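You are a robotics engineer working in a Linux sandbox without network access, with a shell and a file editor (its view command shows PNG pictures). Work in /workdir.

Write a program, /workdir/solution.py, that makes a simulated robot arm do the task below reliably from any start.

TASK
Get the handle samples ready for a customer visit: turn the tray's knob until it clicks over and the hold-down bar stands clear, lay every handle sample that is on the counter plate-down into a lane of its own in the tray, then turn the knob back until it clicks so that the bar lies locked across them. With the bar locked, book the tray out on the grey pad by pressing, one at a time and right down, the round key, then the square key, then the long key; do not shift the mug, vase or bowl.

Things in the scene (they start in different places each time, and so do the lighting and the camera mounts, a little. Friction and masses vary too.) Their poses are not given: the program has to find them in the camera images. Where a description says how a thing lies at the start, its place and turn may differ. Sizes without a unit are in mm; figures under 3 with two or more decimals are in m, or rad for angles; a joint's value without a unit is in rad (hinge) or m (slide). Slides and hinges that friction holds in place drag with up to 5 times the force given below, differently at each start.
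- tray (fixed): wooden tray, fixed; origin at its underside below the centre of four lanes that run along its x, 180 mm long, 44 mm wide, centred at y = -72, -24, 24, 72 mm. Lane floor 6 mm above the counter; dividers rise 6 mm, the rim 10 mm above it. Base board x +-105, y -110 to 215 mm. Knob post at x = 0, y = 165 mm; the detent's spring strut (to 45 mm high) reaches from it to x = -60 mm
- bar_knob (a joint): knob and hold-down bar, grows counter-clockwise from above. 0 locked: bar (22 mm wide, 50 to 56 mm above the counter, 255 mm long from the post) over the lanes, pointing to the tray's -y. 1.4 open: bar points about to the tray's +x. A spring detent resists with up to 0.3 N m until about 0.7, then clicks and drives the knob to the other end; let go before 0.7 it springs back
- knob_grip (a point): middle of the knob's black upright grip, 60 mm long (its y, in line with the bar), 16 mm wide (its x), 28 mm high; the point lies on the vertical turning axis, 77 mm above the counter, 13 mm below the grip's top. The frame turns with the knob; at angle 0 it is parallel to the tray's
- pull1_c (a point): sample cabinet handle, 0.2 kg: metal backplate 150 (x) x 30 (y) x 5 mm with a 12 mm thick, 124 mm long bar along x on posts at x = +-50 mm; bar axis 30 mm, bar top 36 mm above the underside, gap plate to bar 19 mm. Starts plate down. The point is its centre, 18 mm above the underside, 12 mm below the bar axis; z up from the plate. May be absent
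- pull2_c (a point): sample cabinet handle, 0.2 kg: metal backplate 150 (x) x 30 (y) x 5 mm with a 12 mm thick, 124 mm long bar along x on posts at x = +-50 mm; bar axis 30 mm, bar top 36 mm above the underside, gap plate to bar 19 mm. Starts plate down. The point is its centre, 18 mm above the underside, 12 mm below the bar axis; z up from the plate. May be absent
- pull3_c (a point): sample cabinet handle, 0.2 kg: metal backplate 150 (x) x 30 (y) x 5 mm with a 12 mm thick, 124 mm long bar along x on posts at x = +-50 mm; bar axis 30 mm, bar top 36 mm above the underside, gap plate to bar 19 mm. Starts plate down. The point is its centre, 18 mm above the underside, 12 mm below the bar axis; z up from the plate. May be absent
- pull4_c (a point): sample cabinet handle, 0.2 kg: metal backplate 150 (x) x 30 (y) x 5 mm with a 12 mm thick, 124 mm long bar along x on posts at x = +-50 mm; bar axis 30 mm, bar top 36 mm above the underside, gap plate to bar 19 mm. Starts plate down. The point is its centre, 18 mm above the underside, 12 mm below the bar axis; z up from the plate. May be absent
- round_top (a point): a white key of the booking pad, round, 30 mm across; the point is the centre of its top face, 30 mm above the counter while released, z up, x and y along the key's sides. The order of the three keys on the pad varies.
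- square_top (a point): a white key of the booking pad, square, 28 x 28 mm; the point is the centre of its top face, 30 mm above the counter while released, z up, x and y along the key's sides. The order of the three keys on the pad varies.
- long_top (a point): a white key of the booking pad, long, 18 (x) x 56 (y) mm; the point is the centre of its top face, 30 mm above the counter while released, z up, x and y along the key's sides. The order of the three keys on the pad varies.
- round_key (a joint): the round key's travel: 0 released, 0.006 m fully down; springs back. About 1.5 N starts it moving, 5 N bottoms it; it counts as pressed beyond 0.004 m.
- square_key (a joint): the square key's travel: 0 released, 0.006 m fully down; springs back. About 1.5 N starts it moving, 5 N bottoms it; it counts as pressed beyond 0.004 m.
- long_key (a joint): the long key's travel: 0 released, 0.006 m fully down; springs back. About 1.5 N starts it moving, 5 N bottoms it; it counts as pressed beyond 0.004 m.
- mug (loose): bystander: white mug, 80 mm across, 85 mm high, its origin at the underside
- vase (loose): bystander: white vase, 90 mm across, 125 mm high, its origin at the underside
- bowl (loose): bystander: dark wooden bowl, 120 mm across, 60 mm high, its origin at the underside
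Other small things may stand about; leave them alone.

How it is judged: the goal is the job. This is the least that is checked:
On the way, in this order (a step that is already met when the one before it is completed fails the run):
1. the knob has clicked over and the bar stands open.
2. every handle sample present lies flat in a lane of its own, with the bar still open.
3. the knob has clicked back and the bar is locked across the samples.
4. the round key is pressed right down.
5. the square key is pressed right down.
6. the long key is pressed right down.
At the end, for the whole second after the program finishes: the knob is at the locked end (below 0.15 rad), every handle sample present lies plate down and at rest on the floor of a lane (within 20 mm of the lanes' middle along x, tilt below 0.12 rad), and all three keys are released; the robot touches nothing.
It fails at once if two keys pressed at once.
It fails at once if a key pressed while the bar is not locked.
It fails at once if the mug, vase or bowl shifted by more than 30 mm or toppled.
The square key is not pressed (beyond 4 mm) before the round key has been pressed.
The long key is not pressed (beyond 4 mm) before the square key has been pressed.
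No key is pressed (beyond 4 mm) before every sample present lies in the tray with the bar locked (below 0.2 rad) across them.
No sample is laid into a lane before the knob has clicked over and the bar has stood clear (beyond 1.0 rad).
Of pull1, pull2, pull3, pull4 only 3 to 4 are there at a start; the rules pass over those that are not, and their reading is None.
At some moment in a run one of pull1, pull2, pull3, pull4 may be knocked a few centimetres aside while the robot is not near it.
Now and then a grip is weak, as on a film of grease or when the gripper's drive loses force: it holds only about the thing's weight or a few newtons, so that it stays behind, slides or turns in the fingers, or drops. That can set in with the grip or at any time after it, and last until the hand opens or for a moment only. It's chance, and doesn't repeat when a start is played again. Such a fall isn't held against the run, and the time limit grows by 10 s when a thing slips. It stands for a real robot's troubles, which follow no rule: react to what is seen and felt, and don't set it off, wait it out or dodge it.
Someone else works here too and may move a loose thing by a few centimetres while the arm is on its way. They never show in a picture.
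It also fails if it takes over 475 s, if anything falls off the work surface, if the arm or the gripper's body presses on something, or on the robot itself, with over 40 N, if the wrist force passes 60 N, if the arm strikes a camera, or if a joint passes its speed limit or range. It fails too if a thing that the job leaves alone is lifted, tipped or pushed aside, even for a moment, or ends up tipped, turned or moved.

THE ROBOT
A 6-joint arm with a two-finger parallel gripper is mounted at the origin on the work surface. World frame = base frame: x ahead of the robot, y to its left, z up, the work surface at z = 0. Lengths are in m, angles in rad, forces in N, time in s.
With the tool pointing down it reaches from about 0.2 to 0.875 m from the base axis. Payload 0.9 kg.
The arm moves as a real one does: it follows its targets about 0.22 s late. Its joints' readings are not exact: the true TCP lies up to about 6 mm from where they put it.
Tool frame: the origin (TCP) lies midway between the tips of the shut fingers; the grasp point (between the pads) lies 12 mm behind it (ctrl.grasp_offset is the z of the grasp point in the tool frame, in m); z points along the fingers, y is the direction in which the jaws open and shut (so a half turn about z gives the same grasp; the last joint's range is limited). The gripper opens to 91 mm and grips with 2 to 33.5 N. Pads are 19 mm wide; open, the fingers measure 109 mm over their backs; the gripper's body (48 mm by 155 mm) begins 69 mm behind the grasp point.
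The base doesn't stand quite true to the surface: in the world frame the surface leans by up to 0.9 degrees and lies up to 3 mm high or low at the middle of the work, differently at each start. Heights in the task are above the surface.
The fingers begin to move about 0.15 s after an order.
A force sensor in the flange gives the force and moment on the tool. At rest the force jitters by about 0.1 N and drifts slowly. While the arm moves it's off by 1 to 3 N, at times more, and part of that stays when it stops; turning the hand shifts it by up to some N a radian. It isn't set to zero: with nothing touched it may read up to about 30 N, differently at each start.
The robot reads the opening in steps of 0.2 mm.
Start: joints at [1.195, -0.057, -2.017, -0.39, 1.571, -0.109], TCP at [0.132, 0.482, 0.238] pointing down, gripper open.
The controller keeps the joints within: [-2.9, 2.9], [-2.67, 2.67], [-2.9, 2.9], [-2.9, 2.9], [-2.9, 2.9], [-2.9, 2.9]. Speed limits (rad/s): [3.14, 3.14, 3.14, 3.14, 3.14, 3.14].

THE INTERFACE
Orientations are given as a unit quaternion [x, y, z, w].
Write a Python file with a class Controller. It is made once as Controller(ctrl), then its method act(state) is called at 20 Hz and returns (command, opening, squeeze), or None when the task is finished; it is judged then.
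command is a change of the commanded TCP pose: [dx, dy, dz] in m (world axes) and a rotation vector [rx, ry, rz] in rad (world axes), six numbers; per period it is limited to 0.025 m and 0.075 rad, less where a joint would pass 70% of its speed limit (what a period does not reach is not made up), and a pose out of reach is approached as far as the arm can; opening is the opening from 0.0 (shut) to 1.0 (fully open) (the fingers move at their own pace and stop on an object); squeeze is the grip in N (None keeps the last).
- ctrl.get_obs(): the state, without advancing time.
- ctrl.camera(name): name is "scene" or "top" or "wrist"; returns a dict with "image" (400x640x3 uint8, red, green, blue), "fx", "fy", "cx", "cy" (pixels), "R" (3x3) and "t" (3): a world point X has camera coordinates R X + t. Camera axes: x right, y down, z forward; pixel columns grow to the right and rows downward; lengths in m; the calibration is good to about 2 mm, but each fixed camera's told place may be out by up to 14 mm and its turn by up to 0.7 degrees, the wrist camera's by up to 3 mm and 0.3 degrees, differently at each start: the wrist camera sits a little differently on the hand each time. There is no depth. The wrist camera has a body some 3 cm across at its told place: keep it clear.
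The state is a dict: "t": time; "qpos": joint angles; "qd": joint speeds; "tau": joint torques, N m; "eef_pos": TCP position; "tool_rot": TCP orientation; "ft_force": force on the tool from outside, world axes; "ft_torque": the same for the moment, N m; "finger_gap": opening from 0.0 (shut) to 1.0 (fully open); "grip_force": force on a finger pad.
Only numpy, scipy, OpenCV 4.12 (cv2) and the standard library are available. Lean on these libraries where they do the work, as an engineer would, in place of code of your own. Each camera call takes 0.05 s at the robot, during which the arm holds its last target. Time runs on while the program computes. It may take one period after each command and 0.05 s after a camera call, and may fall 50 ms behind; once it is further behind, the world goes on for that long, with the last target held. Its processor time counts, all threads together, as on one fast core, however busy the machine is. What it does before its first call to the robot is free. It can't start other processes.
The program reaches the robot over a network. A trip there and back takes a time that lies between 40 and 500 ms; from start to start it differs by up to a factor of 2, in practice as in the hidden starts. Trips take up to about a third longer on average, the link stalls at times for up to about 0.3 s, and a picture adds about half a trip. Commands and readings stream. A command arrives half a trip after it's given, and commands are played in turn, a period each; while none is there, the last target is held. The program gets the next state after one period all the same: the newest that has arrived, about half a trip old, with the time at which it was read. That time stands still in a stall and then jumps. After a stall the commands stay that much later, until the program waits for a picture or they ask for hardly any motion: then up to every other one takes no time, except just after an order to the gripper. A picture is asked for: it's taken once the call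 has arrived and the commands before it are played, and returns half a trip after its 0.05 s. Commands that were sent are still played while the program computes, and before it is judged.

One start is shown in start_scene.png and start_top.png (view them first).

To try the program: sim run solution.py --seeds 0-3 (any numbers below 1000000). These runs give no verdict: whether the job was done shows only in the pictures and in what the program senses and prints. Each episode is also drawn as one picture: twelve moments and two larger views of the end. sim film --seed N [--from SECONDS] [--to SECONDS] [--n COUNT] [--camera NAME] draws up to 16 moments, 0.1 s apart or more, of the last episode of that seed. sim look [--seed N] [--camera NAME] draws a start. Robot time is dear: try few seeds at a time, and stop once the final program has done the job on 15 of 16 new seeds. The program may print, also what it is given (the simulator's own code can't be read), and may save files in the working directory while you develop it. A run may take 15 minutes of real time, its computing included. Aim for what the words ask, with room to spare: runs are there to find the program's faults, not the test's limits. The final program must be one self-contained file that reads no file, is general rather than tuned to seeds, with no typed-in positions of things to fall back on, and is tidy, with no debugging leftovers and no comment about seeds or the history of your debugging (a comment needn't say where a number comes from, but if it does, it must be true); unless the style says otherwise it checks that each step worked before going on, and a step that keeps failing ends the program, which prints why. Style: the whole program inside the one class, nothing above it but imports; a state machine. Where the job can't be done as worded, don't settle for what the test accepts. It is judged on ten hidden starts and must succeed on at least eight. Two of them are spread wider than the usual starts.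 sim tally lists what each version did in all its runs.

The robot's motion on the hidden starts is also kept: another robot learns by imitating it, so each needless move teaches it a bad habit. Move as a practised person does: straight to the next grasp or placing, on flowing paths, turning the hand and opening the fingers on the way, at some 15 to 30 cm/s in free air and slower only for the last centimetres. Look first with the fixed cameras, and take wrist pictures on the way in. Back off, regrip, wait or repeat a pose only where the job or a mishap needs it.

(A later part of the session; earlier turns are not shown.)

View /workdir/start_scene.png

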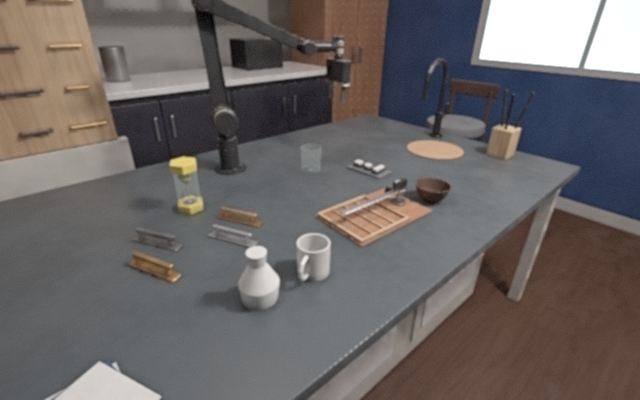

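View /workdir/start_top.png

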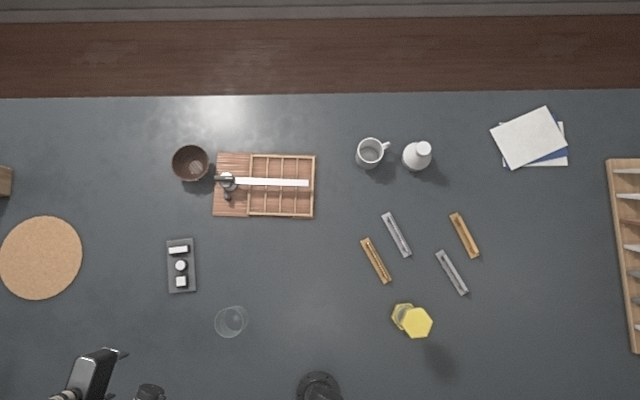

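```bash
cd /workdir && wc -l solution.py && sed -n 1,480p solution.py
```

```bash
cd /workdir && sed -n 480,1000p solution.py
```

```bash
cd /workdir && ls dev; cat dev/run.sh dev/runx.sh dev/t_h3.py dev/ends.py dev/tail_knob.py; sim tally
```

```text
954 solution.py
from collections import Counter
from itertools import product
from types import SimpleNamespace

import cv2
import numpy as np
from scipy.spatial.transform import Rotation


class Controller:
    """Opens the tray, lays the samples in its lanes, locks it and books it out.

    A state machine: each state is a generator that yields robot commands and
    returns the name of the next state.

        survey > reach_knob > turn_knob
               > (reach_sample > pick_sample > lay_sample) per sample
               > check_lanes > turn_knob > reach_pad > press_key per key > withdraw

    After a mishap it goes back to the state that looks at the thing; right_sample
    stands up a sample that has fallen on its side.

    A pose is [x, y, z, yaw, pitch, roll]. The hand's frame lies at the TCP, with z
    toward the wrist and x toward the camera. Things are found by matching their
    edges in the pictures. What the top camera finds is kept in the tray's frame, so
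    locating the tray with the wrist camera corrects all of it.
    """

    # The things; boxes are (centre, half size) and rings are (radius, height)
    LANES = (0.072, 0.024, -0.024, -0.072)
    LANE_FLOOR, DIVIDER_TOP = 0.006, 0.012
    KNOB_Y, KNOB_Z = 0.165, 0.077
    LOCKED, OPEN = 0.0, 1.4
    FEWEST_SAMPLES = 3
    BAR_Z = 0.030
    SAMPLE_BOXES = (((0, 0, 0.018), (0.075, 0.015, 0.018)),)
    FALLEN = np.array([0, 0, 0.016, 0, 0, 1.87])  # a sample resting on its bar and one edge of its plate
    KEYS = ("round", "square", "long")
    KEY_TOP, KEY_TRAVEL = 0.030, 0.006
    VASE_MARKS = ((0.045, 0.04), (0.021, 0.125))
    VASE_RINGS = ((0.045, 0.02), (0.045, 0.045), (0.036, 0.075), (0.028, 0.1), (0.022, 0.125))
    MUG_MARKS = ((0.04, 0.085), (0.034, 0.085))
    MUG_RINGS = ((0.07, 0.02), (0.07, 0.045), (0.07, 0.07), (0.04, 0.085))  # with the handle at any side

    # The hand
    STROKE, READY_GAP = 0.091, 0.042
    SAMPLE_SQUEEZE, KNOB_SQUEEZE = 13.0, 30.0
    HAND_BOXES = (((0, 0, 0.035), (0.010, 0.030, 0.035)),
                  ((0, 0, 0.076), (0.020, 0.046, 0.007)),
                  ((0, 0, 0.140), (0.024, 0.078, 0.059)),
                  ((0.055, 0.012, 0.155), (0.032, 0.020, 0.025)))

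    # Corrections to the wrist camera's calibration that are the same at every start
    WRIST_SAG = 0.021  # tilt toward the base
    WRIST_ZOOM = 0.986  # factor on the focal length
    WRIST_ROW_OFFSET = 3.3  # shift of the principal point, in pixels

    # Matching
    MIN_SUPPORT = 0.45
    # The most redness of steel and the least yellowness of brass: in a clear picture, then in hazier ones
    METAL_LIMITS = ((0.095, 0.175), (0.12, 0.145), (0.12, 0.12), (0.12, 0.095))
    SHADOW_WIDTH = 0.037  # a sample and its shadow reach this far from its middle

    # Motion
    REACH = 0.86
    SPEED, SLOW_SPEED, PRESS_SPEED, ACCELERATION = 0.27, 0.06, 0.003, 0.8
    POSE_SCALE = np.array([1, 1, 1, 0.2, 0.2, 0.2])  # metres of path per unit
    PERIOD = 0.05
    LOOK_HEIGHT, HIGH_LOOK_HEIGHT, CARRY_HEIGHT = 0.115, 0.135, 0.058
    CLEARANCE = 0.016
    KEY_HOP, KEY_OVERTRAVEL, KEY_FORCE = 0.022, 0.0025, 7.5
    MAX_TRIES = 6

    def __init__(self, ctrl):
        self.ctrl = ctrl
        self.state, self.routine = "survey", None
        self.tries = Counter()
        self.obs = None
        self.pose = None  # the hand's commanded pose
        self.gap, self.squeeze = self.STROKE, self.SAMPLE_SQUEEZE
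        self.mount, self.mount_error = None, np.zeros(6)
        self.tray = self.top_tray = None
        self.knob = None
        self.knob_angle, self.knob_goal = self.LOCKED, self.OPEN
        self.pad = self.obstacles = None  # in the tray's frame
        self.places, self.loose = [], []  # where samples lay, and those still to be laid; in the tray's frame
        self.sample_count, self.filled = 0, set()
        self.sample = self.grasp = None
        self.keys, self.unpressed = {}, list(self.KEYS)
        self.free_force, self.key_depth = 0.0, self.KEY_TRAVEL + self.KEY_OVERTRAVEL
        self.build_models()

    def act(self, obs):
        self.obs = obs
        while self.state not in ("done", "failed"):
            if self.routine is None:
                self.routine = getattr(self, self.state)()
            try:
                return next(self.routine)
            except StopIteration as end:
                self.state, self.routine = end.value, None
        return None

    def retry(self, state, why):
        """Go back to a state after a mishap, unless it keeps happening."""
        self.tries[why] += 1
        if self.tries[why] >= self.MAX_TRIES:
            print(f"Giving up: {why}, {self.MAX_TRIES} times.")
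            return "failed"
        print(f"{self.obs['t']:.1f} s: {why}; trying again.")
        return state

    # ------------------------------------------------------------------ states

    def survey(self):
        """Find everything with the top camera."""
        yield np.array([0, 0, 0.0002, 0, 0, 0]), 1.0, self.squeeze  # lets the arm settle on its target
        view = self.look("top")
        self.top_tray = self.find_tray(view)
        if self.top_tray is None:
            return self.retry("survey", "the tray is not in sight")
        self.tray = self.top_tray * [1, 1, 0, 1, 1, 1]
        self.pad = self.find_pad(view)
        if self.pad is None:
            return self.retry("survey", "the key pad is not in sight")
        found = self.find_counter_samples(view)
        if not found:
            return self.retry("survey", "no sample is in sight")
        self.places = [pose for pose, _ in found]
        self.loose = list(self.places)
        self.sample_count = max(self.FEWEST_SAMPLES, sum(score > 0.6 for _, score in found))
        self.obstacles = self.find_obstacles(view)
        self.calibrate_mount()
        self.pose = self.read_pose()
        return "reach_knob"

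    def reach_knob(self):
        """Look at the knob on the way in."""
        view = yield from self.look_from(self.above_tray(self.KNOB_Y, self.LOCKED))
        if not self.locate_knob(view):
            return self.retry("reach_knob", "the wrist camera does not find the knob")
        return self.after_knob() if abs(self.knob_angle - self.knob_goal) < 0.07 else "turn_knob"

    def turn_knob(self):
        """Turn the knob to its other end; its grip must still be flat between the fingers well past the click."""
        yaw = self.tray[3] + self.knob_angle - np.pi / 2
        grip = np.r_[self.knob + [0, 0, self.ctrl.grasp_offset + 0.003], yaw, 0, 0]
        yield from self.move([self.raised(grip, 0.06), grip], gentle=True)
        yield from self.close_fingers(self.KNOB_SQUEEZE)
        yield from self.move([grip + [0, 0, 0, 0.97 * (self.knob_goal - self.knob_angle), 0, 0]])
        turned = yield from self.wait_until(lambda: abs(self.read_pose()[3] - self.pose[3]) < 0.2)
        if turned and 0.014 < self.finger_gap() < 0.018:
            self.knob_angle, self.gap = self.knob_goal, self.READY_GAP
            yield from self.hold(0.15)
            return self.after_knob()
        self.gap = self.STROKE
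        yield from self.hold(0.7)
        return self.retry("reach_knob", f"the knob did not click {'open' if self.knob_goal == self.OPEN else 'shut'}")

    def after_knob(self):
        return "reach_sample" if self.knob_goal == self.OPEN else "reach_pad"

    def reach_sample(self):
        """Go to the loose sample nearest the lanes and look at it on the way in."""
        if not self.loose or self.tray_is_full():
            return "check_lanes"
        self.loose.sort(key=lambda pose: -np.hypot(*pose[:2]))
        expected = self.compose(self.tray, self.loose.pop() * [1, 1, 0, 1, 0, 0])
        hover = self.compose(self.grasp_side(expected), [-0.015, 0, self.LOOK_HEIGHT, 0, 0, 0])
        view = yield from self.look_from(hover)
        found = self.find_loose_samples(view, expected, 0.09)
        if not found or self.tray_is_full():
            print(f"{self.obs['t']:.1f} s: no loose sample where one was expected.")
            return "check_lanes" if self.over_tray(expected) else "reach_sample"
        self.sample = found[0]
        return "right_sample" if self.sample[5] > self.FALLEN[5] / 2 else "pick_sample"

    def pick_sample(self):
        """Close on the sample's bar; the grip is checked while it is carried."""
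        self.grasp, path = self.plan_grasp(self.grasp_side(self.clear_of_laid(self.sample)))
        yield from self.move(path, gentle=True)
        yield from self.close_fingers(self.SAMPLE_SQUEEZE)
        return "lay_sample"

    def lay_sample(self):
        """Carry the sample to its lane, set it down and check that it was held all the way."""
        lane = self.choose_lane()
        goal = self.compose(self.level(self.lane_pose(lane)), self.grasp)
        if not (yield from self.carry(goal, self.grasp[2])):
            return self.sample_lost()
        self.gap = self.READY_GAP
        yield from self.hold(0.2)
        yield from self.wait_until(lambda: self.hand_is_empty() or self.distance_left() < 0.008)
        if self.hand_is_empty():
            return self.sample_lost()
        self.filled.add(lane)
        self.sample_count = max(self.sample_count, len(self.filled))
        return "reach_sample"

    def right_sample(self):
        """Take a sample that lies on its side by the upper edge of its plate, set it down
        on the counter leaning toward upright, and draw the edge over with loosened fingers."""
        edge = self.grasp_side(self.compose(self.sample, [0, 0.015, 0.0025, 0, 0, 0]))
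        grip = self.raised(edge, -0.012)
        self.grasp, self.gap = self.relative(self.sample, grip), 0.022
        yield from self.move([self.raised(grip, 0.06), grip], gentle=True)
        yield from self.close_fingers(self.SAMPLE_SQUEEZE)
        leaning, drawn = self.plan_righting(side=np.sign(np.cos(grip[3] - self.sample[3])))
        if not (yield from self.carry(leaning, 0.02)):
            return self.sample_lost()
        self.gap = 0.011
        yield from self.move([drawn, self.raised(drawn, 0.05)])
        self.loose.append(self.relative(self.tray, leaning))
        return self.retry("reach_sample", f"sample {len(self.filled) + 1} lay on its side")

    def sample_lost(self):
        self.loose.append(self.relative(self.tray, self.read_pose()))
        return self.retry("reach_sample", f"sample {len(self.filled) + 1} slipped from the fingers")

    def check_lanes(self):
        """On the way to the knob, see that every sample lies flat in a lane."""
        view = yield from self.look_from(self.above_tray(0, self.OPEN))
        self.locate_lanes(view)
        self.take_stock(view)
        if self.loose or self.unaccounted() > 0:
            return self.retry("reach_sample", "not every sample lies in a lane")
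        self.knob_goal = self.LOCKED
        return "turn_knob"

    def reach_pad(self):
        """Look at the keys on the way in, the hand's narrow side toward things near the base."""
        pad = self.compose(self.tray, self.pad)
        hover = np.array([pad[0] - 0.04, pad[1], pad[2] + self.HIGH_LOOK_HEIGHT, 0, 0, 0])
        view = yield from self.look_from(hover)
        self.keys = self.find_keys(view, pad)
        if not self.keys:
            return self.retry("reach_pad", "the keys are not in sight")
        self.free_force = self.obs["ft_force"][2]
        return "press_key"

    def press_key(self):
        """Press the next key until the force shows that it has bottomed."""
        name = self.unpressed[0]
        top = self.keys[name]
        above = np.r_[top + [0, 0, self.KEY_HOP], self.pose[3:]]
        down = self.raised(above, -self.KEY_HOP - self.key_depth)
        rise = self.raised(self.pose, max(above[2] - self.pose[2], 0))
        self.gap = 0.0
        yield from self.move([rise, above, down], gentle=True)
        yield from self.wait_until(self.key_is_down, 0.7)
        while not self.key_is_down():
            if self.pose[2] < down[2] - 0.012:
                return self.retry("reach_pad", f"the {name} key did not go down")
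            yield self.command(self.raised(self.pose, -self.PRESS_SPEED * self.PERIOD))
        self.key_depth = top[2] - self.obs["eef_pos"][2] + self.KEY_OVERTRAVEL
        self.unpressed.pop(0)
        return "press_key" if self.unpressed else "withdraw"

    def key_is_down(self):
        return self.distance_left() < 0.012 and self.obs["ft_force"][2] - self.free_force > self.KEY_FORCE

    def withdraw(self):
        yield from self.move([self.raised(self.pose, 0.06)])
        print("The samples are locked in the tray and the tray is booked out.")
        return "done"

    # ------------------------------------------------------------------ planning

    def above_tray(self, y, knob_angle):
        """A pose to look from, the hand already turned to take the knob at an angle."""
        return self.compose(self.level(self.tray), [0, y, self.HIGH_LOOK_HEIGHT, knob_angle - np.pi / 2, 0, 0])

    def tray_is_full(self):
        return len(self.filled) == len(self.LANES)

    def lane_pose(self, lane):
        return self.compose(self.tray, [0, lane, self.LANE_FLOOR, 0, 0, 0])

    def choose_lane(self):
        """Fill from the far side, so that no sample is carried over another."""
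        free = [lane for lane in self.LANES if lane not in self.filled]
        free = free[-(len(self.loose) + 1):]
        if self.grasp[4] and free[0] == self.LANES[0] and len(free) > 1:
            return free[1]  # a leaning hand hangs too low beside the knob
        return free[0]

    def grasp_side(self, sample):
        """The sample's pose, turned by a half turn if that suits the wrist better."""
        bearing = np.arctan2(sample[1], sample[0])
        yaws = [sample[3] + turn * np.pi for turn in range(-2, 3)]
        yaw = min((yaw for yaw in yaws if abs(yaw - bearing) < 2.4),
                  key=lambda yaw: abs(yaw - self.tray[3]) + abs(yaw - self.pose[3]) / 2)
        return np.r_[sample[:3], yaw, 0, 0]

    def clear_of_laid(self, sample):
        """A stray's pose, shifted a little if a finger would come down on the bar of a laid sample."""
        local = self.relative(self.tray, sample)
        offsets = local[1] - np.array(list(self.filled))
        local[1] += self.on_tray(local) * np.sign(offsets) @ np.clip(0.038 - np.abs(offsets), 0, 0.011)
        return self.compose(self.tray, local)

    def plan_grasp(self, sample):
        """The hand's pose on the sample and the way there. Beside something tall, the
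        hand leans along the bar until its body is clear."""
        options = []
        for lean in (0, 0.3, -0.3, 0.5, -0.5, 0.65, -0.65):
            grasp = self.compose([0.025 * lean, 0, self.BAR_Z, 0, lean, 0],
                                 [0, 0, self.ctrl.grasp_offset - 0.002, 0, 0, 0])
            goal = self.compose(sample, grasp)
            path = [self.raised(goal, 0.065), goal]
            options.append((0.02 * abs(lean) + self.crowding(self.curve(path)), grasp, path))
        return min(options, key=lambda option: option[0])[1:]

    def plan_righting(self, side):
        """The leaning hand's poses before and after tipping a sample upright, at the roomiest
        of the places where samples lay. side is 1 if the bar is toward the hand's -y, else -1."""
        bars = [self.to_world(pose, self.sample_edges[::4, 0] + [0, 0, self.BAR_Z]) for pose in self.loose]
        clutter = np.vstack([self.obstacles, self.lane_edges[::4, 0] + [0, 0, self.BAR_Z], *bars])
        options = []
        for place, turn in product(self.places, (-np.pi, 0, np.pi)):
            place = self.compose(self.tray, place + [0, 0, 0, turn, 0, 0])
            poses = np.array([self.compose(place, [0, side * y, 0.014, 0, 0, -0.75 * side]) for y in (0, 0.055)])
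            if abs(place[3] - np.arctan2(place[1], place[0])) < 2.2:
                way = np.linalg.norm((place - self.pose) * self.POSE_SCALE)
                options.append((0.01 * way + self.crowding(poses, True, clutter), poses))
        return min(options, key=lambda option: option[0])[1]

    def plan_route(self, goal, height, carrying=False):
        """Waypoints up, across and down to a goal, bowing round or over what is in the way."""
        start = self.pose
        side = np.array([start[1] - goal[1], goal[0] - start[0], 0, 0, 0, 0])
        side /= np.linalg.norm(side) + 1e-9
        options = []
        for lift, bow in product((0, 0.05, 0.09), (0, 0.04, -0.04, 0.08, -0.08, 0.13, -0.13)):
            level = self.tray[2] + height + lift
            first, last = (self.raised(end, max(level - end[2], 0)) for end in (start, goal))
            middle = [(first + last) / 2 + bow * side] if bow else []
            if first[2] > last[2] + 0.05:  # coming from high up: stay there until nearly arrived
                middle = [np.r_[last[:2] + 0.3 * (first - last)[:2], first[2], last[3:] + 0.3 * (first - last)[3:]]]
            path = [first, *middle, last, goal]
            crowding = self.crowding(self.curve(path), carrying)
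            if not options and crowding == 0:
                return path
            options.append((0.3 * lift + 0.1 * abs(bow) + crowding, path))
        return min(options, key=lambda option: option[0])[1]

    def crowding(self, poses, carrying=False, obstacles=None):
        """A cost for how far a path comes within the clearance of the obstacles."""
        poses = poses[::max(len(poses) // 30, 1)]
        points = self.to_world(self.tray, self.obstacles if obstacles is None else obstacles)
        near = np.linalg.norm(points[:, None, :2] - poses[:, :2], axis=2).min(axis=1) < 0.2
        if not near.any():
            return 0.0
        local = (points[near] - poses[:, None, :3]) @ self.rotation(poses).as_matrix()
        parts = [(local, self.HAND_BOXES)]
        if carrying:
            parts.append((self.to_world(self.grasp, local), self.SAMPLE_BOXES))
        distances = []
        for frame_points, boxes in parts:
            for centre, half in boxes:
                excess = np.abs(frame_points - centre) - half
                signed = np.linalg.norm(np.maximum(excess, 0), axis=2) + np.minimum(excess.max(axis=2), 0)
                distances.append(signed.min(axis=1))
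        intrusion = np.maximum(self.CLEARANCE - np.min(distances, axis=0), 0)
        return 3 * intrusion.max() + 10 * intrusion.mean()

    # ------------------------------------------------------------------ motion

    def command(self, pose):
        turn = self.rotation(pose) * self.rotation(self.pose).inv()
        change = np.r_[pose[:3] - self.pose[:3], turn.as_rotvec()]
        self.pose = pose
        return change, self.gap / self.STROKE, self.squeeze

    def hold(self, seconds):
        for _ in range(round(seconds / self.PERIOD)):
            yield self.command(self.pose)

    def wait_until(self, condition, seconds=2.0):
        """Hold until the delayed readings meet a condition; returns False if they never do."""
        for _ in range(round(seconds / self.PERIOD)):
            if condition():
                return True
            yield self.command(self.pose)
        return False

    def close_fingers(self, squeeze):
        self.gap, self.squeeze = 0.0, squeeze
        yield from self.hold(0.35)

    def look_from(self, goal):
        """Take the empty hand to a pose and return the wrist camera's view from there."""
        if np.linalg.norm(goal - self.pose) < 0.01:  # a second look is of use only from another place
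            goal = self.raised(goal, 0.03)
        self.gap = max(self.gap, self.READY_GAP)
        yield from self.move(self.plan_route(goal, max(goal[2] - self.tray[2], self.LOOK_HEIGHT)), gentle=True)
        self.gap = self.READY_GAP
        yield from self.hold(0.1)
        view = self.look("wrist")
        error = self.relative(self.pose, self.read_pose())
        if np.linalg.norm(error * self.POSE_SCALE) > 0.012:  # a limit of the arm has cut commands short
            self.pose = self.compose(self.pose, error)
        return view

    def carry(self, goal, hang):
        """Set down a sample that hangs so far below the TCP; returns False if it was lost on the way."""
        path = self.plan_route(goal, self.CARRY_HEIGHT + hang, carrying=True)
        held = yield from self.move(path, gentle=True, watch=self.hand_is_empty)
        if held:
            yield from self.hold(0.15)
        return held

    def move(self, waypoints, gentle=False, watch=lambda: False):
        """Follow a smooth path; returns False if it was broken off because watch() held.
        A gentle move is slow over its last centimetres."""
        for pose in self.timed(self.curve(waypoints), gentle):
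            yield self.command(pose)
            if watch():
                return False
        return True

    def curve(self, waypoints):
        """Evenly spaced poses from the commanded pose through the waypoints, corners rounded."""
        points = [self.pose * self.POSE_SCALE]
        for waypoint in waypoints:
            if np.linalg.norm(waypoint * self.POSE_SCALE - points[-1]) > 0.003:
                points.append(waypoint * self.POSE_SCALE)
        points[max(len(points) - 1, 1):] = [waypoints[-1] * self.POSE_SCALE]
        line = [points[0]]
        u = np.linspace(0, 1, 24)[:, None]
        for i in range(1, len(points) - 1):
            ends = []
            for j in (i - 1, i + 1):
                leg = points[j] - points[i]
                share = 0.65 if j in (0, len(points) - 1) else 0.5
                ends.append(points[i] + leg * min(share, 0.08 / (np.linalg.norm(leg) + 1e-9)))
            line.extend((1 - u) ** 2 * ends[0] + 2 * u * (1 - u) * points[i] + u ** 2 * ends[1])
        line = np.array(line + [points[-1]])
        along = np.r_[0, np.cumsum(np.linalg.norm(np.diff(line, axis=0), axis=1))]
        even = np.linspace(0, along[-1], int(along[-1] / 0.003) + 5)
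        return self.interpolate(even, along, line) / self.POSE_SCALE

    def timed(self, poses, gentle):
        """Resample a curve to one pose per period, within the speed and acceleration limits."""
        scaled = poses * self.POSE_SCALE
        step = np.linalg.norm(scaled[1] - scaled[0]) + 1e-6
        along = step * np.arange(len(poses))
        bend = np.linalg.norm(np.diff(scaled, 2, axis=0), axis=1) / step ** 2
        limit = np.minimum(np.r_[0, 1.5 * self.ACCELERATION / (bend + 1e-6), 0], self.SPEED ** 2)
        if gentle:
            limit = np.where(along > along[-1] - 0.015, np.minimum(limit, self.SLOW_SPEED ** 2), limit)
        speed = np.sqrt((limit + 2 * self.ACCELERATION * np.abs(along[:, None] - along)).min(axis=1))
        times = np.r_[0, np.cumsum(2 * step / (speed[1:] + speed[:-1]))]
        ticks = np.linspace(0, times[-1], int(times[-1] / self.PERIOD) + 2)[1:]
        return self.interpolate(ticks, times, poses)

    def finger_gap(self):
        return self.obs["finger_gap"] * self.STROKE

    def hand_is_empty(self):
        return self.finger_gap() < 0.003

    def distance_left(self):
        return np.linalg.norm(self.obs["eef_pos"] - self.pose[:3])

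    def read_pose(self):
        turn = Rotation.from_quat(self.obs["tool_rot"]) * Rotation.from_euler("x", np.pi)
        return np.r_[self.obs["eef_pos"], turn.as_euler("ZYX")]

    # ------------------------------------------------------------------ finding things

    def find_tray(self, view):
        (pose, score), = self.scan(view, self.board_edges, np.zeros(3), None, 0.006, np.radians(np.arange(-60, 61, 4)))
        if score < 0.3:
            return None
        return self.fit([(self.wood_view(view), self.outline_edges)], pose, [0.02, 0.02, 0.01, 0.1, 0, 0], (4, 2))

    def tray_parts(self, view, pose):
        """The tray's outline, and those top edges of its light rim and dividers that face away from the camera."""
        edges = self.to_world(pose, self.lane_edges)
```

```text
        edges = self.to_world(pose, self.lane_edges)
        inward = np.cross([0, 0, 1], edges[:, 1] - edges[:, 0])
        to_camera = -view.R.T @ view.t - edges[:, 0]
        away = (inward * to_camera).sum(axis=1) > -0.02 * np.linalg.norm(inward, axis=1)
        return [(self.wood_view(view), self.outline_edges), (self.light_view(view), self.lane_edges[away])]

    def locate_knob(self, view):
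        """Find the tray, the knob's axis and the knob's angle in a wrist picture; returns whether they were seen."""
        parts = self.tray_parts(view, self.tray)
        (tray, _), = self.scan(*parts[0], self.tray, 0.045, 0.004, self.tray[3] + np.radians([-2, 0, 2]))
        spread = [0.02, 0.02, 0.01, 0.05, 0.006, 0.006]
        tray = self.fit(parts[:1], tray, spread, (16, 8))
        tray = self.fit(parts, tray, spread, (4, 2))
        if self.support(*parts[1], tray) < 0.3:
            return False
        self.tray = tray
        turns = [self.compose(tray, [0, self.KNOB_Y, 0, angle, 0, 0]) for angle in np.arange(-0.06, 1.47, 0.02)]
        supports = [self.support(view, self.bar_edges, knob, tolerance=4) for knob in turns]
        knob = self.fit([(view, self.bar_edges), (view, self.grip_edges)], turns[np.argmax(supports)],
                        [0.001, 0.001, 0, 0.02, 0, 0], (4, 2))
        self.knob, self.knob_angle = self.to_world(knob, [0, 0, self.KNOB_Z]), knob[3] - tray[3]
        return max(supports) > 0.7

    def locate_lanes(self, view):
        """Refine the tray's pose from a wrist picture of its lanes."""
        parts = self.tray_parts(view, self.tray)
        pose = self.fit(parts, self.tray, [0.004, 0.004, 0.003, 0.01, 0.006, 0.006], (8, 4, 2))
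        if self.support(*parts[1], pose) > 0.3:
            self.tray = pose

    def find_pad(self, view):
        yaws = np.radians(np.arange(-90, 90, 5))
        for pose, score in self.scan(view, self.pad_edges, self.top_tray, None, 0.004, yaws, count=6):
            if score > 0.5 and not self.on_tray(self.relative(self.top_tray, pose)):
                pose = self.fit([(view, self.pad_edges)], pose, [0.01, 0.01, 0, 0.1, 0, 0], (2, 1.5))
                return self.relative(self.top_tray, pose)
        return None

    def find_keys(self, view, pad):
        """The centre of each key's top by name, or {} if one is not seen."""
        white = self.light_view(view)
        yaws = pad[3] + np.radians([-4, 0, 4])
        keys = {}
        for name, edges in self.key_edges.items():
            poses = [self.fit([(white, edges)], pose, [0.005, 0.005, 0, 0.05, 0, 0], (3, 2))
                     for pose, _ in self.scan(view, edges, pad, 0.085, 0.0015, yaws, count=3, contrast=10)]
            supports = [self.support(white, edges, pose, tolerance=2) for pose in poses]
            top = poses[np.argmax(supports)][:3] + [0, 0, self.KEY_TOP]
            if max(supports) < 0.6 or any(np.linalg.norm(top - other) < 0.03 for other in keys.values()):
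                return {}
            keys[name] = top
        return keys

    def find_counter_samples(self, view):
        """(pose in the tray's frame, score) of the samples that the top camera sees on the counter."""
        found = []
        yaws = np.radians(np.arange(-90, 90, 4))
        for pose, score in self.scan(view, self.sample_edges, self.top_tray, None, 0.003, yaws, count=60):
            local = self.relative(self.top_tray, pose)
            on_pad = np.all(np.abs(self.relative(self.pad, local)[:2]) < [0.1, 0.06])
            if (score > 0.5 and not on_pad and not self.on_tray(local)
                    and not any(self.overlaps(other, local) for other, _ in found)):
                found.append((local, score))
        return found[:len(self.LANES)]

    def find_loose_samples(self, view, centre, radius):
        """The samples that a wrist picture shows around a place, fallen ones and nearer ones first.
        Any that lie flat in a lane are booked as laid instead."""
        for masked in self.without_wood(view):
            found = self.find_upright_samples(masked, centre, radius)
            if self.tries or not found:  # a sample can only have fallen over in a mishap
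                found = self.find_fallen_samples(masked, centre, radius) + found
            if found:
                return found
        return []

    def find_upright_samples(self, view, centre, radius):
        yaws = np.radians(np.arange(-90, 90, 4))
        matches = self.scan(view, self.sample_edges, centre, radius, 0.003, yaws, count=12)
        fits = [self.fit_sample(view, self.raised(pose, self.DIVIDER_TOP * self.over_tray(pose)), 0.009)
                for pose, score in matches if score > 0.35]
        seen, loose = [], []
        for support, pose in sorted(fits, key=lambda fit: -fit[0]):
            width = 0.022 if self.over_tray(pose) else self.SHADOW_WIDTH
            wood = ~self.colours_along(view, pose, (-0.072, 0, 0.015), (0.072, 0, 0.015)).any(axis=1)
            if (support > self.MIN_SUPPORT and wood.sum() < 9
                    and not any(self.overlaps(other, pose, width) for other in seen)):
                seen.append(pose)
                lanes = [lane for lane in self.LANES if self.within_lane(pose, lane)]
                self.filled.update(lanes)
                if not lanes:
                    loose.append(pose)
        return sorted(loose, key=lambda pose: np.linalg.norm((pose - centre)[:2]))

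    def find_fallen_samples(self, view, centre, radius):
        """The best match, if any, of a sample that lies on its side; its +y edge is up."""
        model = self.to_world(self.FALLEN, np.vstack([self.side_bar, self.side_posts]))
        parts = [(view, edges) for edges in (self.upper_edge, self.side_bar, self.side_posts)]
        yaws = np.radians(np.arange(-180, 180, 4))
        matches = []
        for pose, _ in self.scan(view, model, centre, radius, 0.002, yaws, count=6, contrast=10):
            pose = self.raised(self.compose(pose, self.FALLEN), self.LANE_FLOOR * self.over_tray(pose))
            pose = self.fit(parts, pose, [0.01, 0.01, 0, 0.05, 0, 0.15], (6, 4, 2))
            matches.append((min(self.support(*part, pose, tolerance=2.2) for part in parts), pose))
        support, pose = max(matches, key=lambda match: match[0])
        return [pose] if support > 0.68 else []

    def fit_sample(self, view, pose, radius):
        """A sample's exact pose from a rough one, and how well the worst of its plate's four edges shows."""
        yaws = pose[3] + np.radians(np.arange(-3, 3.1, 1.5))
        (pose, _), = self.scan(view, self.sample_edges, pose, radius, 0.0012, yaws, contrast=15)
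        camera = self.relative(pose, np.r_[-view.R.T @ view.t, 0, 0, 0])[:3]
        sides, ends = ([(view, part) for part in (self.beside_bar(edges, camera) for edges in group) if len(part) > 3]
                       for group in (self.plate_sides, self.plate_ends))
        pose = self.fit(ends, pose, [0.01, 0.01, 0.003, 0, 0, 0], (10, 5, 3))
        pose = self.fit(sides + ends, pose, [0.01, 0.01, 0, 0.1, 0, 0], (4, 3))
        return min(self.support(*part, pose, tolerance=2.2, if_hidden=1) for part in sides + ends), pose

    @staticmethod
    def beside_bar(edges, camera):
        """Those of a plate's edge points that the sample's own bar does not hide from the camera."""
        rays = camera - edges[:, 0]
        hidden = np.zeros(len(edges), bool)
        for z in (0.024, 0.036):
            crossing = edges[:, 0] + rays * (z - edges[:, 0, 2:]) / rays[:, 2:]
            hidden |= np.all(np.abs(crossing[:, :2]) < [0.066, 0.0075], axis=1)
        return edges[~hidden]

    def take_stock(self, view):
        """Check every lane, and list as loose the samples that have gone astray."""
        booked, self.filled = self.filled, set()
        for masked in self.without_wood(view):
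            self.filled |= {lane for lane in self.LANES if lane not in self.filled and self.lies_in_lane(masked, lane)}
            if booked <= self.filled:
                break
        if self.tray_is_full():
            self.loose = []
        if self.unaccounted() > 0:
            self.add_strays(self.relative(self.tray, pose) for pose in self.find_loose_samples(view, self.tray, 0.13))
        if self.unaccounted() > 0 and any(map(self.on_tray, self.loose)):
            self.filled |= booked  # a stray can hide a laid sample
        if self.unaccounted() > 0:
            self.add_strays(pose for pose, _ in self.find_counter_samples(self.look("top")))

    def unaccounted(self):
        return self.sample_count - len(self.filled) - len(self.loose)

    def add_strays(self, poses):
        for pose in poses:
            if self.unaccounted() > 0 and not any(self.overlaps(other, pose) for other in self.loose):
                self.loose.append(pose)

    def lies_in_lane(self, view, lane):
        support, pose = self.fit_sample(view, self.lane_pose(lane), 0.017)
        return support > self.MIN_SUPPORT and self.within_lane(pose, lane)

    def within_lane(self, sample, lane):
        """Whether the plate is between the lane's walls, to within what the camera can tell."""
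        x, y, _, yaw = self.relative(self.lane_pose(lane), sample)[:4]
        return abs(x) < 0.018 and abs(y) + 0.075 * abs(np.sin(yaw)) < 0.009

    def overlaps(self, sample, other, width=SHADOW_WIDTH):
        """Whether a match is only a sample's shadow or its own edges again."""
        return np.all(np.abs(self.relative(self.level(sample), other)[:2]) < [0.085, width])

    def over_tray(self, pose):
        return self.on_tray(self.relative(self.tray, pose))

    @staticmethod
    def on_tray(local):
        return abs(local[0]) < 0.11 and -0.115 < local[1] < 0.22

    def find_obstacles(self, view):
        """Points, in the tray's frame, on the vase, the mug and any brightly coloured thing."""
        plane = self.top_tray
        points = [np.empty((0, 3))]
        seen = []
        for marks, rings in ((self.VASE_MARKS, self.VASE_RINGS), (self.MUG_MARKS, self.MUG_RINGS)):
            maps = [self.score_map(view, self.ring(*mark), plane, None, 0.003, [0], contrast=10) for mark in marks]
            grid, score = maps[0][0], (maps[0][1] + maps[1][1]) / 2
            for other in seen:
                score[np.linalg.norm(grid - other, axis=2) < 0.075] = 0
            seen.append(grid[np.unravel_index(score.argmax(), score.shape)])
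            points += [self.ring(*ring)[::2, 0] + [*seen[-1], plane[2]] for ring in rings]
        grid, patch, _ = self.rectify(view, plane, None, 0.003, plane[2], 0.15)
        vivid = cv2.inRange(cv2.cvtColor(patch, cv2.COLOR_RGB2HSV), (22, 50, 70), (170, 255, 255))
        vivid = cv2.morphologyEx(vivid, cv2.MORPH_CLOSE, np.ones((5, 5)))
        for contour in cv2.findContours(vivid, cv2.RETR_EXTERNAL, cv2.CHAIN_APPROX_NONE)[0]:
            if min(cv2.minAreaRect(contour)[1]) > 16:
                outline = grid[contour[::3, 0, 1], contour[::3, 0, 0]]
                points += [np.c_[outline, np.full(len(outline), z)] for z in np.arange(0.02, 0.2, 0.04)]
        return self.rotation(plane).inv().apply(np.vstack(points) - plane[:3])

    def calibrate_mount(self):
        """Find how the wrist camera really sits on the hand, from where it sees the fingers."""
        view = self.look("wrist", mask_hand=False)
        hand = self.read_pose()
        view.R, view.t = view.R @ self.rotation(hand).as_matrix(), view.R @ hand[:3] + view.t
        shifts = np.array(list(product(np.arange(-0.004, 0.0041, 0.0005), repeat=3)))
        offsets = np.arange(-30, 31)
        pixels, normals, strength = self.edge_profiles(view, self.finger_edges, offsets)
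        moved = self.project(view, self.finger_edges[:, 0] + shifts[:, None]) - pixels
        index = np.clip(np.rint((moved * normals).sum(axis=2)).astype(int) + 30, 0, 60)
        best = shifts[self.saturate(strength)[np.arange(len(pixels)), index].mean(axis=1).argmax()]
        error = self.fit([(view, self.finger_edges)], np.r_[best, 0, 0, 0], [0.002] * 3 + [0.003] * 3, (3, 2, 2))
        if self.support(view, self.finger_edges, error) > 0.5:
            self.mount_error = error
        self.mount = (view.R, view.t)

    # ------------------------------------------------------------------ edge matching

    def look(self, camera, mask_hand=True):
        """Take a picture; a wrist picture gets the mount's correction and the hand masked out."""
        gap = self.finger_gap()
        shot = self.ctrl.camera(camera)
        self.obs = self.ctrl.get_obs()
        return self.make_view(shot, camera == "wrist" and mask_hand, gap)

    def light_view(self, view):
        """The view in its green channel, for edges of light things on a darker ground."""
        return self.recoloured(view, view.image[..., 1])

    def wood_view(self, view):
        """The view in red minus blue, where the tray is bright on a dark ground."""
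        return self.recoloured(view, cv2.transform(view.image, np.array([[1.0, 0, -1, 64]])))

    def without_wood(self, view):
        """Versions of the view with the tray's wood blacked out, so that its grain, dividers and shadows
        make no edges; one for each pair of colour limits."""
        outline = self.to_world(self.tray, self.outline_edges[:, 0])
        outline = outline[(outline @ view.R.T + view.t)[:, 2] > 0.05]
        board = np.zeros_like(view.clear)
        if len(outline):
            cv2.fillConvexPoly(board, cv2.convexHull(self.project(view, outline).astype(np.int32)), 1)
        red, green, blue = cv2.split(np.log(cv2.GaussianBlur(view.image.astype(np.float32), (0, 0), 0.7) + 12))
        for steel, brass in self.METAL_LIMITS:
            metal = (red - green < steel) | (green - blue - 0.6 * (red - green) > brass)
            metal = cv2.morphologyEx(metal.astype(np.uint8), cv2.MORPH_OPEN, np.ones((7, 7)))
            yield self.recoloured(view, view.image * (metal | 1 - board)[..., None])

    @staticmethod
    def recoloured(view, image):
        """The same view with another image. In a one-channel image, an edge only counts
        if it is bright on the left of the model's edge, seen from above."""
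        smooth = cv2.GaussianBlur(image.astype(np.float32), (0, 0), 0.7)
        dx, dy = (cv2.Sobel(smooth, -1, *order, scale=1 / 8) for order in ((1, 0), (0, 1)))
        return SimpleNamespace(R=view.R, t=view.t, K=view.K, clear=view.clear, image=image, dx=dx, dy=dy)

    def make_view(self, shot, on_hand, gap):
        view = SimpleNamespace(
            R=shot["R"], t=shot["t"],
            K=np.array([[shot["fx"], 0, shot["cx"]], [0, shot["fy"], shot["cy"]], [0, 0, 1]]),
            clear=np.ones(shot["image"].shape[:2], np.uint8))
        if on_hand:
            R, t = self.mount
            mount = SimpleNamespace(K=view.K, R=R @ self.rotation(self.mount_error).as_matrix(),
                                    t=R @ self.mount_error[:3] + t)
            for box in self.hand_outline(gap):
                corners = self.project(mount, np.array(list(product(*box))))
                cv2.fillConvexPoly(view.clear, cv2.convexHull(corners.astype(np.int32)), 0)
            correction = mount.R @ R.T
            view.R, view.t = correction @ view.R, correction @ (view.t - t) + mount.t
            view.K[1, 2] += self.WRIST_ROW_OFFSET
            view.K[:2, :2] *= self.WRIST_ZOOM
            tcp = shot["R"].T @ (t - shot["t"])
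            axis = np.array([-tcp[1], tcp[0], 0]) / np.hypot(*tcp[:2])
            sag = Rotation.from_rotvec(self.WRIST_SAG * axis).as_matrix()
            view.R, view.t = view.R @ sag.T, view.t + view.R @ (tcp - sag.T @ tcp)
        return self.recoloured(view, shot["image"])

    @staticmethod
    def hand_outline(gap):
        """The ranges in x, y and z of the hand's body, fingers and carriages, as far as its camera sees them."""
        boxes = [((-0.02, 0.021), (-0.09, 0.09), (0.087, 0.12))]
        for side in (-1, 1):
            boxes += [((-0.011, 0.011), side * (gap / 2 + np.array([-0.002, 0.009])), (-0.001, 0.07)),
                      ((-0.017, 0.017), side * (gap / 2 + np.array([-0.004, 0.03])), (0.07, 0.09))]
        return boxes

    @staticmethod
    def project(view, points):
        image = (points @ view.R.T + view.t) @ view.K.T
        return image[..., :2] / image[..., 2:]

    def colours_along(self, view, pose, start, end):
        """The colours seen along a line that is given in a pose's frame."""
        pixels = self.project(view, self.to_world(pose, self.line(start, end, 0.002)[:, 0]))[None].astype(np.float32)
        seen = cv2.remap(view.clear, pixels, None, cv2.INTER_NEAREST)[0] > 0
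        return cv2.remap(view.image, pixels, None, cv2.INTER_NEAREST)[0, seen].astype(float)

    def rectify(self, view, centre, radius, step, z, margin):
        """The picture as seen on a level plane, around a centre or, without a radius, over
        the arm's reach: the plane's points, their colours and which of them are in sight."""
        if radius is None:
            low, high = np.array([0.2, -0.75]), np.array([0.9, 0.65])
        else:
            low, high = centre[:2] - radius, centre[:2] + radius
        rim = round(margin / step)
        x, y = (low[i] + step * np.arange(-rim, round((high[i] - low[i]) / step) + 1 + rim) for i in (0, 1))
        plane = np.array([[step, 0, x[0]], [0, step, y[0]], [0, 0, z]])
        warp = view.K @ (view.R @ plane + np.outer(view.t, [0, 0, 1]))
        blur = 0.4 * step * view.K[0, 0] / abs((view.R.T @ view.t)[2] + z)
        image = cv2.GaussianBlur(view.image, (0, 0), blur) if blur > 0.5 else view.image
        flags = cv2.INTER_LINEAR | cv2.WARP_INVERSE_MAP
        patch, clear = (cv2.warpPerspective(source, warp, (len(x), len(y)), flags=flags)
                        for source in (image, view.clear))
        return np.dstack(np.meshgrid(x, y)), patch, cv2.erode(clear, np.ones((3, 3)))

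    def score_map(self, view, edges, centre, radius, step, yaws, contrast):
        """For each place on a plane: the place, how well a level model's edges match there, and at which yaw."""
        size = int(np.linalg.norm(edges[:, 0, :2], axis=1).max() / step) + 2
        grid, patch, clear = self.rectify(view, centre, radius, step, centre[2] + edges[:, 0, 2].mean(), size * step)
        dx, dy = (cv2.Sobel(patch, cv2.CV_32F, *order, scale=1 / 8) for order in ((1, 0), (0, 1)))
        xx, yy, xy = (cv2.transform(term, np.full((1, 3), 1 / 3)) if patch.ndim == 3 else term
                      for term in (dx * dx, dy * dy, dx * dy))
        field = np.dstack([yy - xx, -2 * xy]) * (clear / (xx + yy + contrast ** 2))[..., None]
        scores = []
        for yaw in yaws:
            turned = (edges[..., 0] + 1j * edges[..., 1]) * np.exp(1j * yaw)
            direction = np.exp(2j * np.angle(turned[:, 1] - turned[:, 0])) / len(edges)
            cells = tuple(np.rint(part / step).astype(int) + size for part in (turned[:, 0].imag, turned[:, 0].real))
            template = np.zeros((2 * size + 1, 2 * size + 1, 2), np.float32)
            np.add.at(template, cells, np.c_[direction.real, direction.imag])
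            scores.append(cv2.matchTemplate(field, template, cv2.TM_CCORR))
        return grid[size:-size, size:-size], np.max(scores, axis=0), np.asarray(yaws)[np.argmax(scores, axis=0)]

    def scan(self, view, edges, centre, radius, step, yaws, count=1, contrast=4):
        """The best matches of a level model within the arm's reach, as (pose, score), best first."""
        grid, score, yaw = self.score_map(view, edges, centre, radius, step, yaws, contrast)
        score[np.linalg.norm(grid, axis=2) > self.REACH] = -1
        peaks = score == cv2.dilate(score, np.ones((7, 7)))
        grid, score, yaw = grid[peaks], score[peaks], yaw[peaks]
        return [(np.array([*grid[i], centre[2], yaw[i], 0, 0]), score[i]) for i in np.argsort(-score)[:count]]

    def edge_profiles(self, view, edges, offsets):
        """Each edge point's pixel and normal, and the picture's gradient at offsets along that normal."""
        ends = self.project(view, edges)
        pixels, tangents = ends[:, 0], ends[:, 1] - ends[:, 0]
        normals = tangents[:, ::-1] * [-1, 1] / np.linalg.norm(tangents, axis=1, keepdims=True)
        probes = (pixels[:, None] + normals[:, None] * offsets[:, None]).astype(np.float32)
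        dx, dy = (cv2.remap(image, probes, None, cv2.INTER_LINEAR) for image in (view.dx, view.dy))
        if dx.ndim == 2:
            return pixels, normals, np.maximum(-dx * normals[:, :1] - dy * normals[:, 1:], 0)
        gradient = dx * normals[:, None, :1] + dy * normals[:, None, 1:]
        return pixels, normals, np.sqrt((gradient ** 2).mean(axis=2))

    def match_edges(self, view, edges, reach):
        """For each edge point: the picture's edge within reach (pixels), its normal, a weight,
        and whether it is in sight."""
        offsets = np.arange(-reach - 0.5, reach + 0.6, 0.5)
        pixels, normals, strength = self.edge_profiles(view, edges, offsets)
        before, middle, after = strength[:, :-2], strength[:, 1:-1], strength[:, 2:]
        peaks = middle * (middle >= before) * (middle > after)
        best = np.arange(len(pixels)), (peaks * np.exp(-0.5 * (offsets[1:-1] / reach) ** 2)).argmax(axis=1)
        curvature = np.maximum(2 * middle[best] - before[best] - after[best], 1e-6)
        offset = offsets[1:-1][best[1]] + np.clip(0.25 * (after[best] - before[best]) / curvature, -0.25, 0.25)
        seen = cv2.remap(view.clear, pixels[None].astype(np.float32), None, cv2.INTER_NEAREST)[0] > 0
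        return pixels + normals * offset[:, None], normals, self.saturate(peaks[best]) * seen, seen

    def fit(self, parts, pose, spread, reaches):
        """Refine the pose of a model, given as (view, edges) parts, by reweighted least squares.
        spread is how far each coordinate may be off; reaches is how many pixels to search in each round."""
        basis = np.diag(spread)[np.array(spread) > 0]
        change = np.zeros(len(basis))
        points = np.vstack([edges[:, 0] for _, edges in parts])
        for reach in reaches:
            start = pose + change @ basis
            matches = [self.match_edges(view, self.to_world(start, edges), reach) for view, edges in parts]
            targets, normals, weights, _ = map(np.concatenate, zip(*matches))
            trials = np.array([self.to_world(trial, points) for trial in [start, *(start + 0.01 * basis)]])
            errors = ((self.project(parts[0][0], trials) - targets) * normals).sum(axis=2)
            slope = (errors[1:] - errors[0]).T / 0.01
            offset = errors[0] - slope @ change
            for width in reach * np.array([1, 0.5, 0.3, 0.2, 0.2, 0.2]):
                trusted = slope.T * weights / (1 + ((offset + slope @ change) / width) ** 2) / max(width, 1) ** 2
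                change = np.linalg.solve(trusted @ slope + np.eye(len(change)), -trusted @ offset)
        return pose + change @ basis

    def support(self, view, edges, pose, tolerance=1.5, if_hidden=0):
        """The share of a model's visible edges that the picture shows."""
        edges = self.to_world(pose, edges)
        targets, _, weights, seen = self.match_edges(view, edges, 4)
        close = np.linalg.norm(targets - self.project(view, edges[:, 0]), axis=1) < tolerance
        return (weights * close).sum() / seen.sum() if seen.mean() > 0.3 else if_hidden

    @staticmethod
    def saturate(strength):
        return strength ** 2 / (strength ** 2 + 25)

    # ------------------------------------------------------------------ edge models

    def build_models(self):
        """An edge model is an array of points, each paired with a point just along its edge."""
        line, rectangle = self.line, self.rectangle

        # The tray, its knob and its bar
        self.outline_edges = rectangle(0.21, 0.325, self.LANE_FLOOR, 0.006) + [0, 0.0525, 0]
        self.board_edges = np.vstack([self.outline_edges, line((-0.09, 0.098, 0.006), (0.09, 0.098, 0.006), 0.006)])
        rim = [rectangle(0.18, 0.188, 0.016, 0.006)[:, ::-1], rectangle(0.196, 0.204, 0.016, 0.006)]
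        dividers = [line((0.086 * side, 0.002 * side, 0), (-0.086 * side, 0.002 * side, 0), 0.006)
                    + [0, y, self.DIVIDER_TOP] for y, side in product((-0.048, 0, 0.048), (-1, 1))]
        self.lane_edges = np.vstack(rim + dividers)
        self.grip_edges = np.vstack([line((x, -0.026, 0.088), (x, 0.026, 0.088), 0.002) for x in (-0.008, 0.008)])
        self.bar_edges = np.vstack([line((x, -0.04, 0.056), (x, -0.16, 0.056), 0.004) for x in (-0.011, 0.011)])

        # A sample's plate
        self.plate_sides = [line((-0.073, y, 0.0035), (0.073, y, 0.0035), 0.003) for y in (-0.015, 0.015)]
        self.plate_ends = [line((x, -0.014, 0.0035), (x, 0.014, 0.0035), 0.0013) for x in (-0.075, 0.075)]
        self.sample_edges = np.vstack(self.plate_sides + self.plate_ends)

        # What shows of a sample on its side: its plate's upper edge, its bar and its posts
        self.upper_edge = np.vstack([line((-0.073, 0.015, z), (0.073, 0.015, z), 0.003) for z in (0, 0.005)]
                                    + [line((x, 0.015, 0), (x, 0.015, 0.005), 0.001) for x in (-0.075, 0.075)])
        self.side_bar = np.vstack([line((-0.06, 0.002, z), (0.06, 0.002, z), 0.004) for z in (0.024, 0.036)])
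        self.side_posts = np.vstack([line((x, 0.002, 0.012), (x, 0.002, 0.023), 0.001)
                                     for x in (-0.056, -0.044, 0.044, 0.056)])

        # The pad and its keys
        self.pad_edges = rectangle(0.162, 0.08, 0.008, 0.003)
        self.key_edges = {"round": self.ring(0.015, self.KEY_TOP),
                          "square": rectangle(0.028, 0.028, self.KEY_TOP, 0.002),
                          "long": rectangle(0.018, 0.056, self.KEY_TOP, 0.002)}

        # The open hand's outline (mm): a finger's back, its carriage, its pad and its tip; the body
        finger = (((9.2, 50.8, 5), (8.8, 53.85, 52), 3.3), ((15.75, 52.5, 70.6), (15.75, 67.5, 70.6), 2),
                  ((-9.05, 45.5, 6), (-9.05, 45.5, 36), 4), ((7.15, 46.5, 0), (7.15, 50.5, 0), 1.3))
        fingers = [line(np.multiply(a, [1, side, 1]), np.multiply(b, [1, side, 1]), step)
                   for (a, b, step), side in product(finger, (-1, 1))]
        self.finger_edges = np.vstack(fingers + [line((19.73, -30, 87), (19.73, 30, 87), 4)]) / 1000

    @staticmethod
    def line(start, end, step):
        span = np.subtract(end, start)
        count = max(round(np.linalg.norm(span) / step), 1)
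        return start + span * ((np.arange(count)[:, None] + [0.5, 0.6]) / count)[..., None]

    def rectangle(self, length, width, z, step):
        corners = np.array([[1, 1, 1], [-1, 1, 1], [-1, -1, 1], [1, -1, 1]]) * [length / 2, width / 2, z]
        return np.vstack([self.line(corners[i - 1], corners[i], step) for i in range(4)])

    @staticmethod
    def ring(radius, z):
        angles = np.linspace(0, 2 * np.pi, 48, endpoint=False)[:, None] + [0, 0.01]
        return np.dstack([radius * np.cos(angles), radius * np.sin(angles), np.full_like(angles, z)])

    # ------------------------------------------------------------------ geometry

    @staticmethod
    def rotation(pose):
        return Rotation.from_euler("ZYX", np.asarray(pose)[..., 3:])

    def to_world(self, pose, points):
        return points @ self.rotation(pose).as_matrix().T + pose[:3]

    def compose(self, frame, local):
        """A pose given in a frame, in that frame's parent; its yaw stays near the sum of both yaws."""
        angles = (self.rotation(frame) * self.rotation(local)).as_euler("ZYX")
        angles[0] = np.unwrap([frame[3] + local[3], angles[0]])[1]
        return np.r_[self.to_world(frame, local[:3]), angles]

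    def relative(self, frame, pose):
        inverse = self.rotation(frame).inv()
        return np.r_[inverse.apply(pose[:3] - frame[:3]), (inverse * self.rotation(pose)).as_euler("ZYX")]

    @staticmethod
    def level(pose):
        return pose * [1, 1, 1, 1, 0, 0]

    @staticmethod
    def raised(pose, height):
        return pose + [0, 0, height, 0, 0, 0]

    @staticmethod
    def interpolate(at, keys, rows):
        return np.column_stack([np.interp(at, keys, column) for column in rows.T])
```

```text
det0.py
ends.py
fing.py
fing2.py
fing3.py
logged.py
logged_x.py
off.py
ov.py
probe0.py
probe0b.py
probe1.py
run.sh
runx.sh
show.py
solution_pre_tidy.py
st2.py
st3.py
stats.py
t_ba.py
t_ba2.py
t_ba3.py
t_ba4.py
t_ba5.py
t_c.py
t_c2.py
t_f.py
t_f2.py
t_g.py
t_gr.py
t_gr2.py
t_h.py
t_h2.py
t_h3.py
t_k.py
t_key.py
t_kz.py
t_l.py
t_m.py
t_misc.py
t_par.py
t_pics.py
t_pk.py
t_r.py
t_r2.py
t_s.py
t_top.py
t_wrist.py
tail.py
tail_cal.py
tail_drop.py
tail_keys.py
tail_knob.py
tail_shake.py
tail_stop.py
tail_tip.py
util.py
z1.py
#!/bin/bash
cd /workdir; cat solution.py dev/tail.py > dev/logged.py
sim run dev/logged.py --seeds $1 > /tmp/o.txt; grep -v TAG /tmp/o.txt
python3 - <<'P'
import re,os
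for b in re.split(r'(?m)^(?=seed \d+:)',open('/tmp/o.txt').read()):
    m=re.match(r'seed (\d+):.*?TAG (\w+)',b,re.S)
    if m: os.rename(f'/workdir/logs/tmp_{m[2]}.pkl',f'/workdir/logs/{m[1]}.pkl')
P
#!/bin/bash
cd /workdir; cat solution.py dev/tail.py dev/$2 > dev/logged_x.py
sim run dev/logged_x.py --seeds $1 > /tmp/o.txt; grep -v TAG /tmp/o.txt
python3 - $3 <<'P'
import re,os,sys
for b in re.split(r'(?m)^(?=seed \d+:)',open('/tmp/o.txt').read()):
    m=re.match(r'seed (\d+):.*?TAG (\w+)',b,re.S)
    if m: os.rename(f'/workdir/logs/tmp_{m[2]}.pkl',f'/workdir/logs/{sys.argv[1]}{m[1]}.pkl')
P
from t_h import *
from multiprocessing import Pool
def one(k):
    L,P=readlog(k);p=[p for p in P if p['state']=='check_lanes' and p['args'][0]][0];R=[];im=p['shot']['image']
    tint=lambda g:np.clip(im*np.array(g),0,255).astype(np.uint8)
    V=[('clear',im)]+[('tint',tint(g)) for g in((1.025,1,.975),(.975,1,1.025),(1,1.02,1),(1,.98,1))]
    V+=[(f'h{a}',haze(im,a*(.4 if k=='z2000' else 1),cx,170)) for a in(.3,.5,.65,.75) for cx in(250,320,400)]
    for n,i in V:
        c,v=replay(dict(p,shot=dict(p['shot'],image=i)));c.locate_lanes(v)
        S=[[s*c.within_lane(h,l) for l in c.LANES for s,h in[c.fit_sample(w,c.lane_pose(l),.017)]] for w in c.without_wood(v)]
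        R+=[(k,n,l in p['vars']['filled'],s) for l,s in zip(c.LANES,np.array(S).T)]
    return R
with Pool(4) as p: R=sum(p.map(one,'z2000 t99 t103 d3 110 118 129 0 3 11 119 k100'.split()),[])
S=np.array([r[3] for r in R]);T=np.array([r[2] for r in R]);N=np.array([r[1] for r in R])
print('empty max',S[~T].max(0),T.sum(),(~T).sum())
for n in(1,2,3,4): print(n,{g:int((S[T&(N==g)][:,:n].max(1)<.45).sum()) for g in sorted(set(N.tolist()))})
print([r for r in R if r[2] and r[3].max()<.45])
for k in('z2000','d6','d95'):
    L,P=readlog(k)
    for p in P[2:]:
        if not p['args'][0]:
            c,v=replay(p);print(k,[(c.relative(c.level(c.pose),c.compose(c.tray,q))[:2].round(2),round(float(s),2)) for q,s in c.find_counter_samples(v)],c.pose[:4])
# fallen ones must not pass as laid
for k,I in(('t99',(4,8)),('t103',(4,8)),('d95',(12,14))):
    L,P=readlog(k)
    for i in I:
        c,v=replay(P[i]);print(k,i,sorted(P[i]['vars']['filled']),[[l for l in c.LANES if c.lies_in_lane(w,l)] for w in c.without_wood(v)])
import cv2,sys,glob,numpy as np
out=[]
for k in sys.argv[1:]:
    f=sorted(glob.glob(f'/workdir/pics/film_*_{k}.png'))[-1];im=cv2.imread(f)[675:]
    top=cv2.resize(im[100:370,700:1100],None,fx=1.667,fy=1.667,interpolation=cv2.INTER_CUBIC)[:450,:666]
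    o=np.hstack([im[:450,150:450],top]);cv2.putText(o,k,(5,440),0,1,(0,255,255),2);out.append(o)
while len(out)%2: out.append(0*out[0])
cv2.imwrite('/workdir/m1.png',np.vstack([np.hstack(out[i:i+2]) for i in range(0,len(out),2)]))

Base2=Controller
class Controller(Base2):
    weak=set()
    def turn_knob(s):
        s.KNOB_SQUEEZE=30.0 if s.knob_goal in s.weak else 2.0
        s.weak.add(s.knob_goal)
        return (yield from super().turn_knob())
versions 1-6: 152 runs
version 7, dev/logged.py: 4 runs, on seeds 0,3,11,119; peak wrist force 27 N, highest fall 4 mm, largest shift of a thing to be left alone 0 mm
version 8, dev/logged.py: 3 runs, on seeds 110,118,129; peak wrist force 29 N, highest fall 2 mm, largest shift of a thing to be left alone 0 mm
version 9, dev/logged_x.py: 2 runs, on seeds 6,95; peak wrist force 24 N, highest fall 58 mm, largest shift of a thing to be left alone 0 mm
version 10, dev/logged_x.py: 2 runs, on seeds 3,6; peak wrist force 36 N, highest fall 58 mm, largest shift of a thing to be left alone 0 mm
version 11, dev/logged_x.py: 2 runs, on seeds 99,103; peak wrist force 22 N, highest fall 16 mm, largest shift of a thing to be left alone 0 mm
version 12, dev/logged_x.py: 2 runs, on seeds 99,103; peak wrist force 18 N, highest fall 2 mm, largest shift of a thing to be left alone 0 mm
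version 13, dev/logged_x.py: 1 runs, on seeds 103; peak wrist force 6 N, highest fall 0 mm, largest shift of a thing to be left alone 0 mm
version 14, dev/logged_x.py: 1 runs, on seeds 100; peak wrist force 21 N, highest fall 0 mm, largest shift of a thing to be left alone 0 mm
version 15, solution.py: 4 runs, on seeds 1000-1003; peak wrist force 33 N, highest fall 1 mm, largest shift of a thing to be left alone 0 mm
version 16, dev/logged_x.py: 2 runs, on seeds 1000,1003; peak wrist force 30 N, highest fall 0 mm, largest shift of a thing to be left alone 0 mm
version 17, solution.py: 4 runs, on seeds 2000-2003; peak wrist force 32 N, highest fall 1 mm, largest shift of a thing to be left alone 0 mm
version 18, dev/logged_x.py: 1 runs, on seeds 2000; peak wrist force 26 N, highest fall 0 mm, largest shift of a thing to be left alone 0 mm
The program as it stands hasn't run.
```

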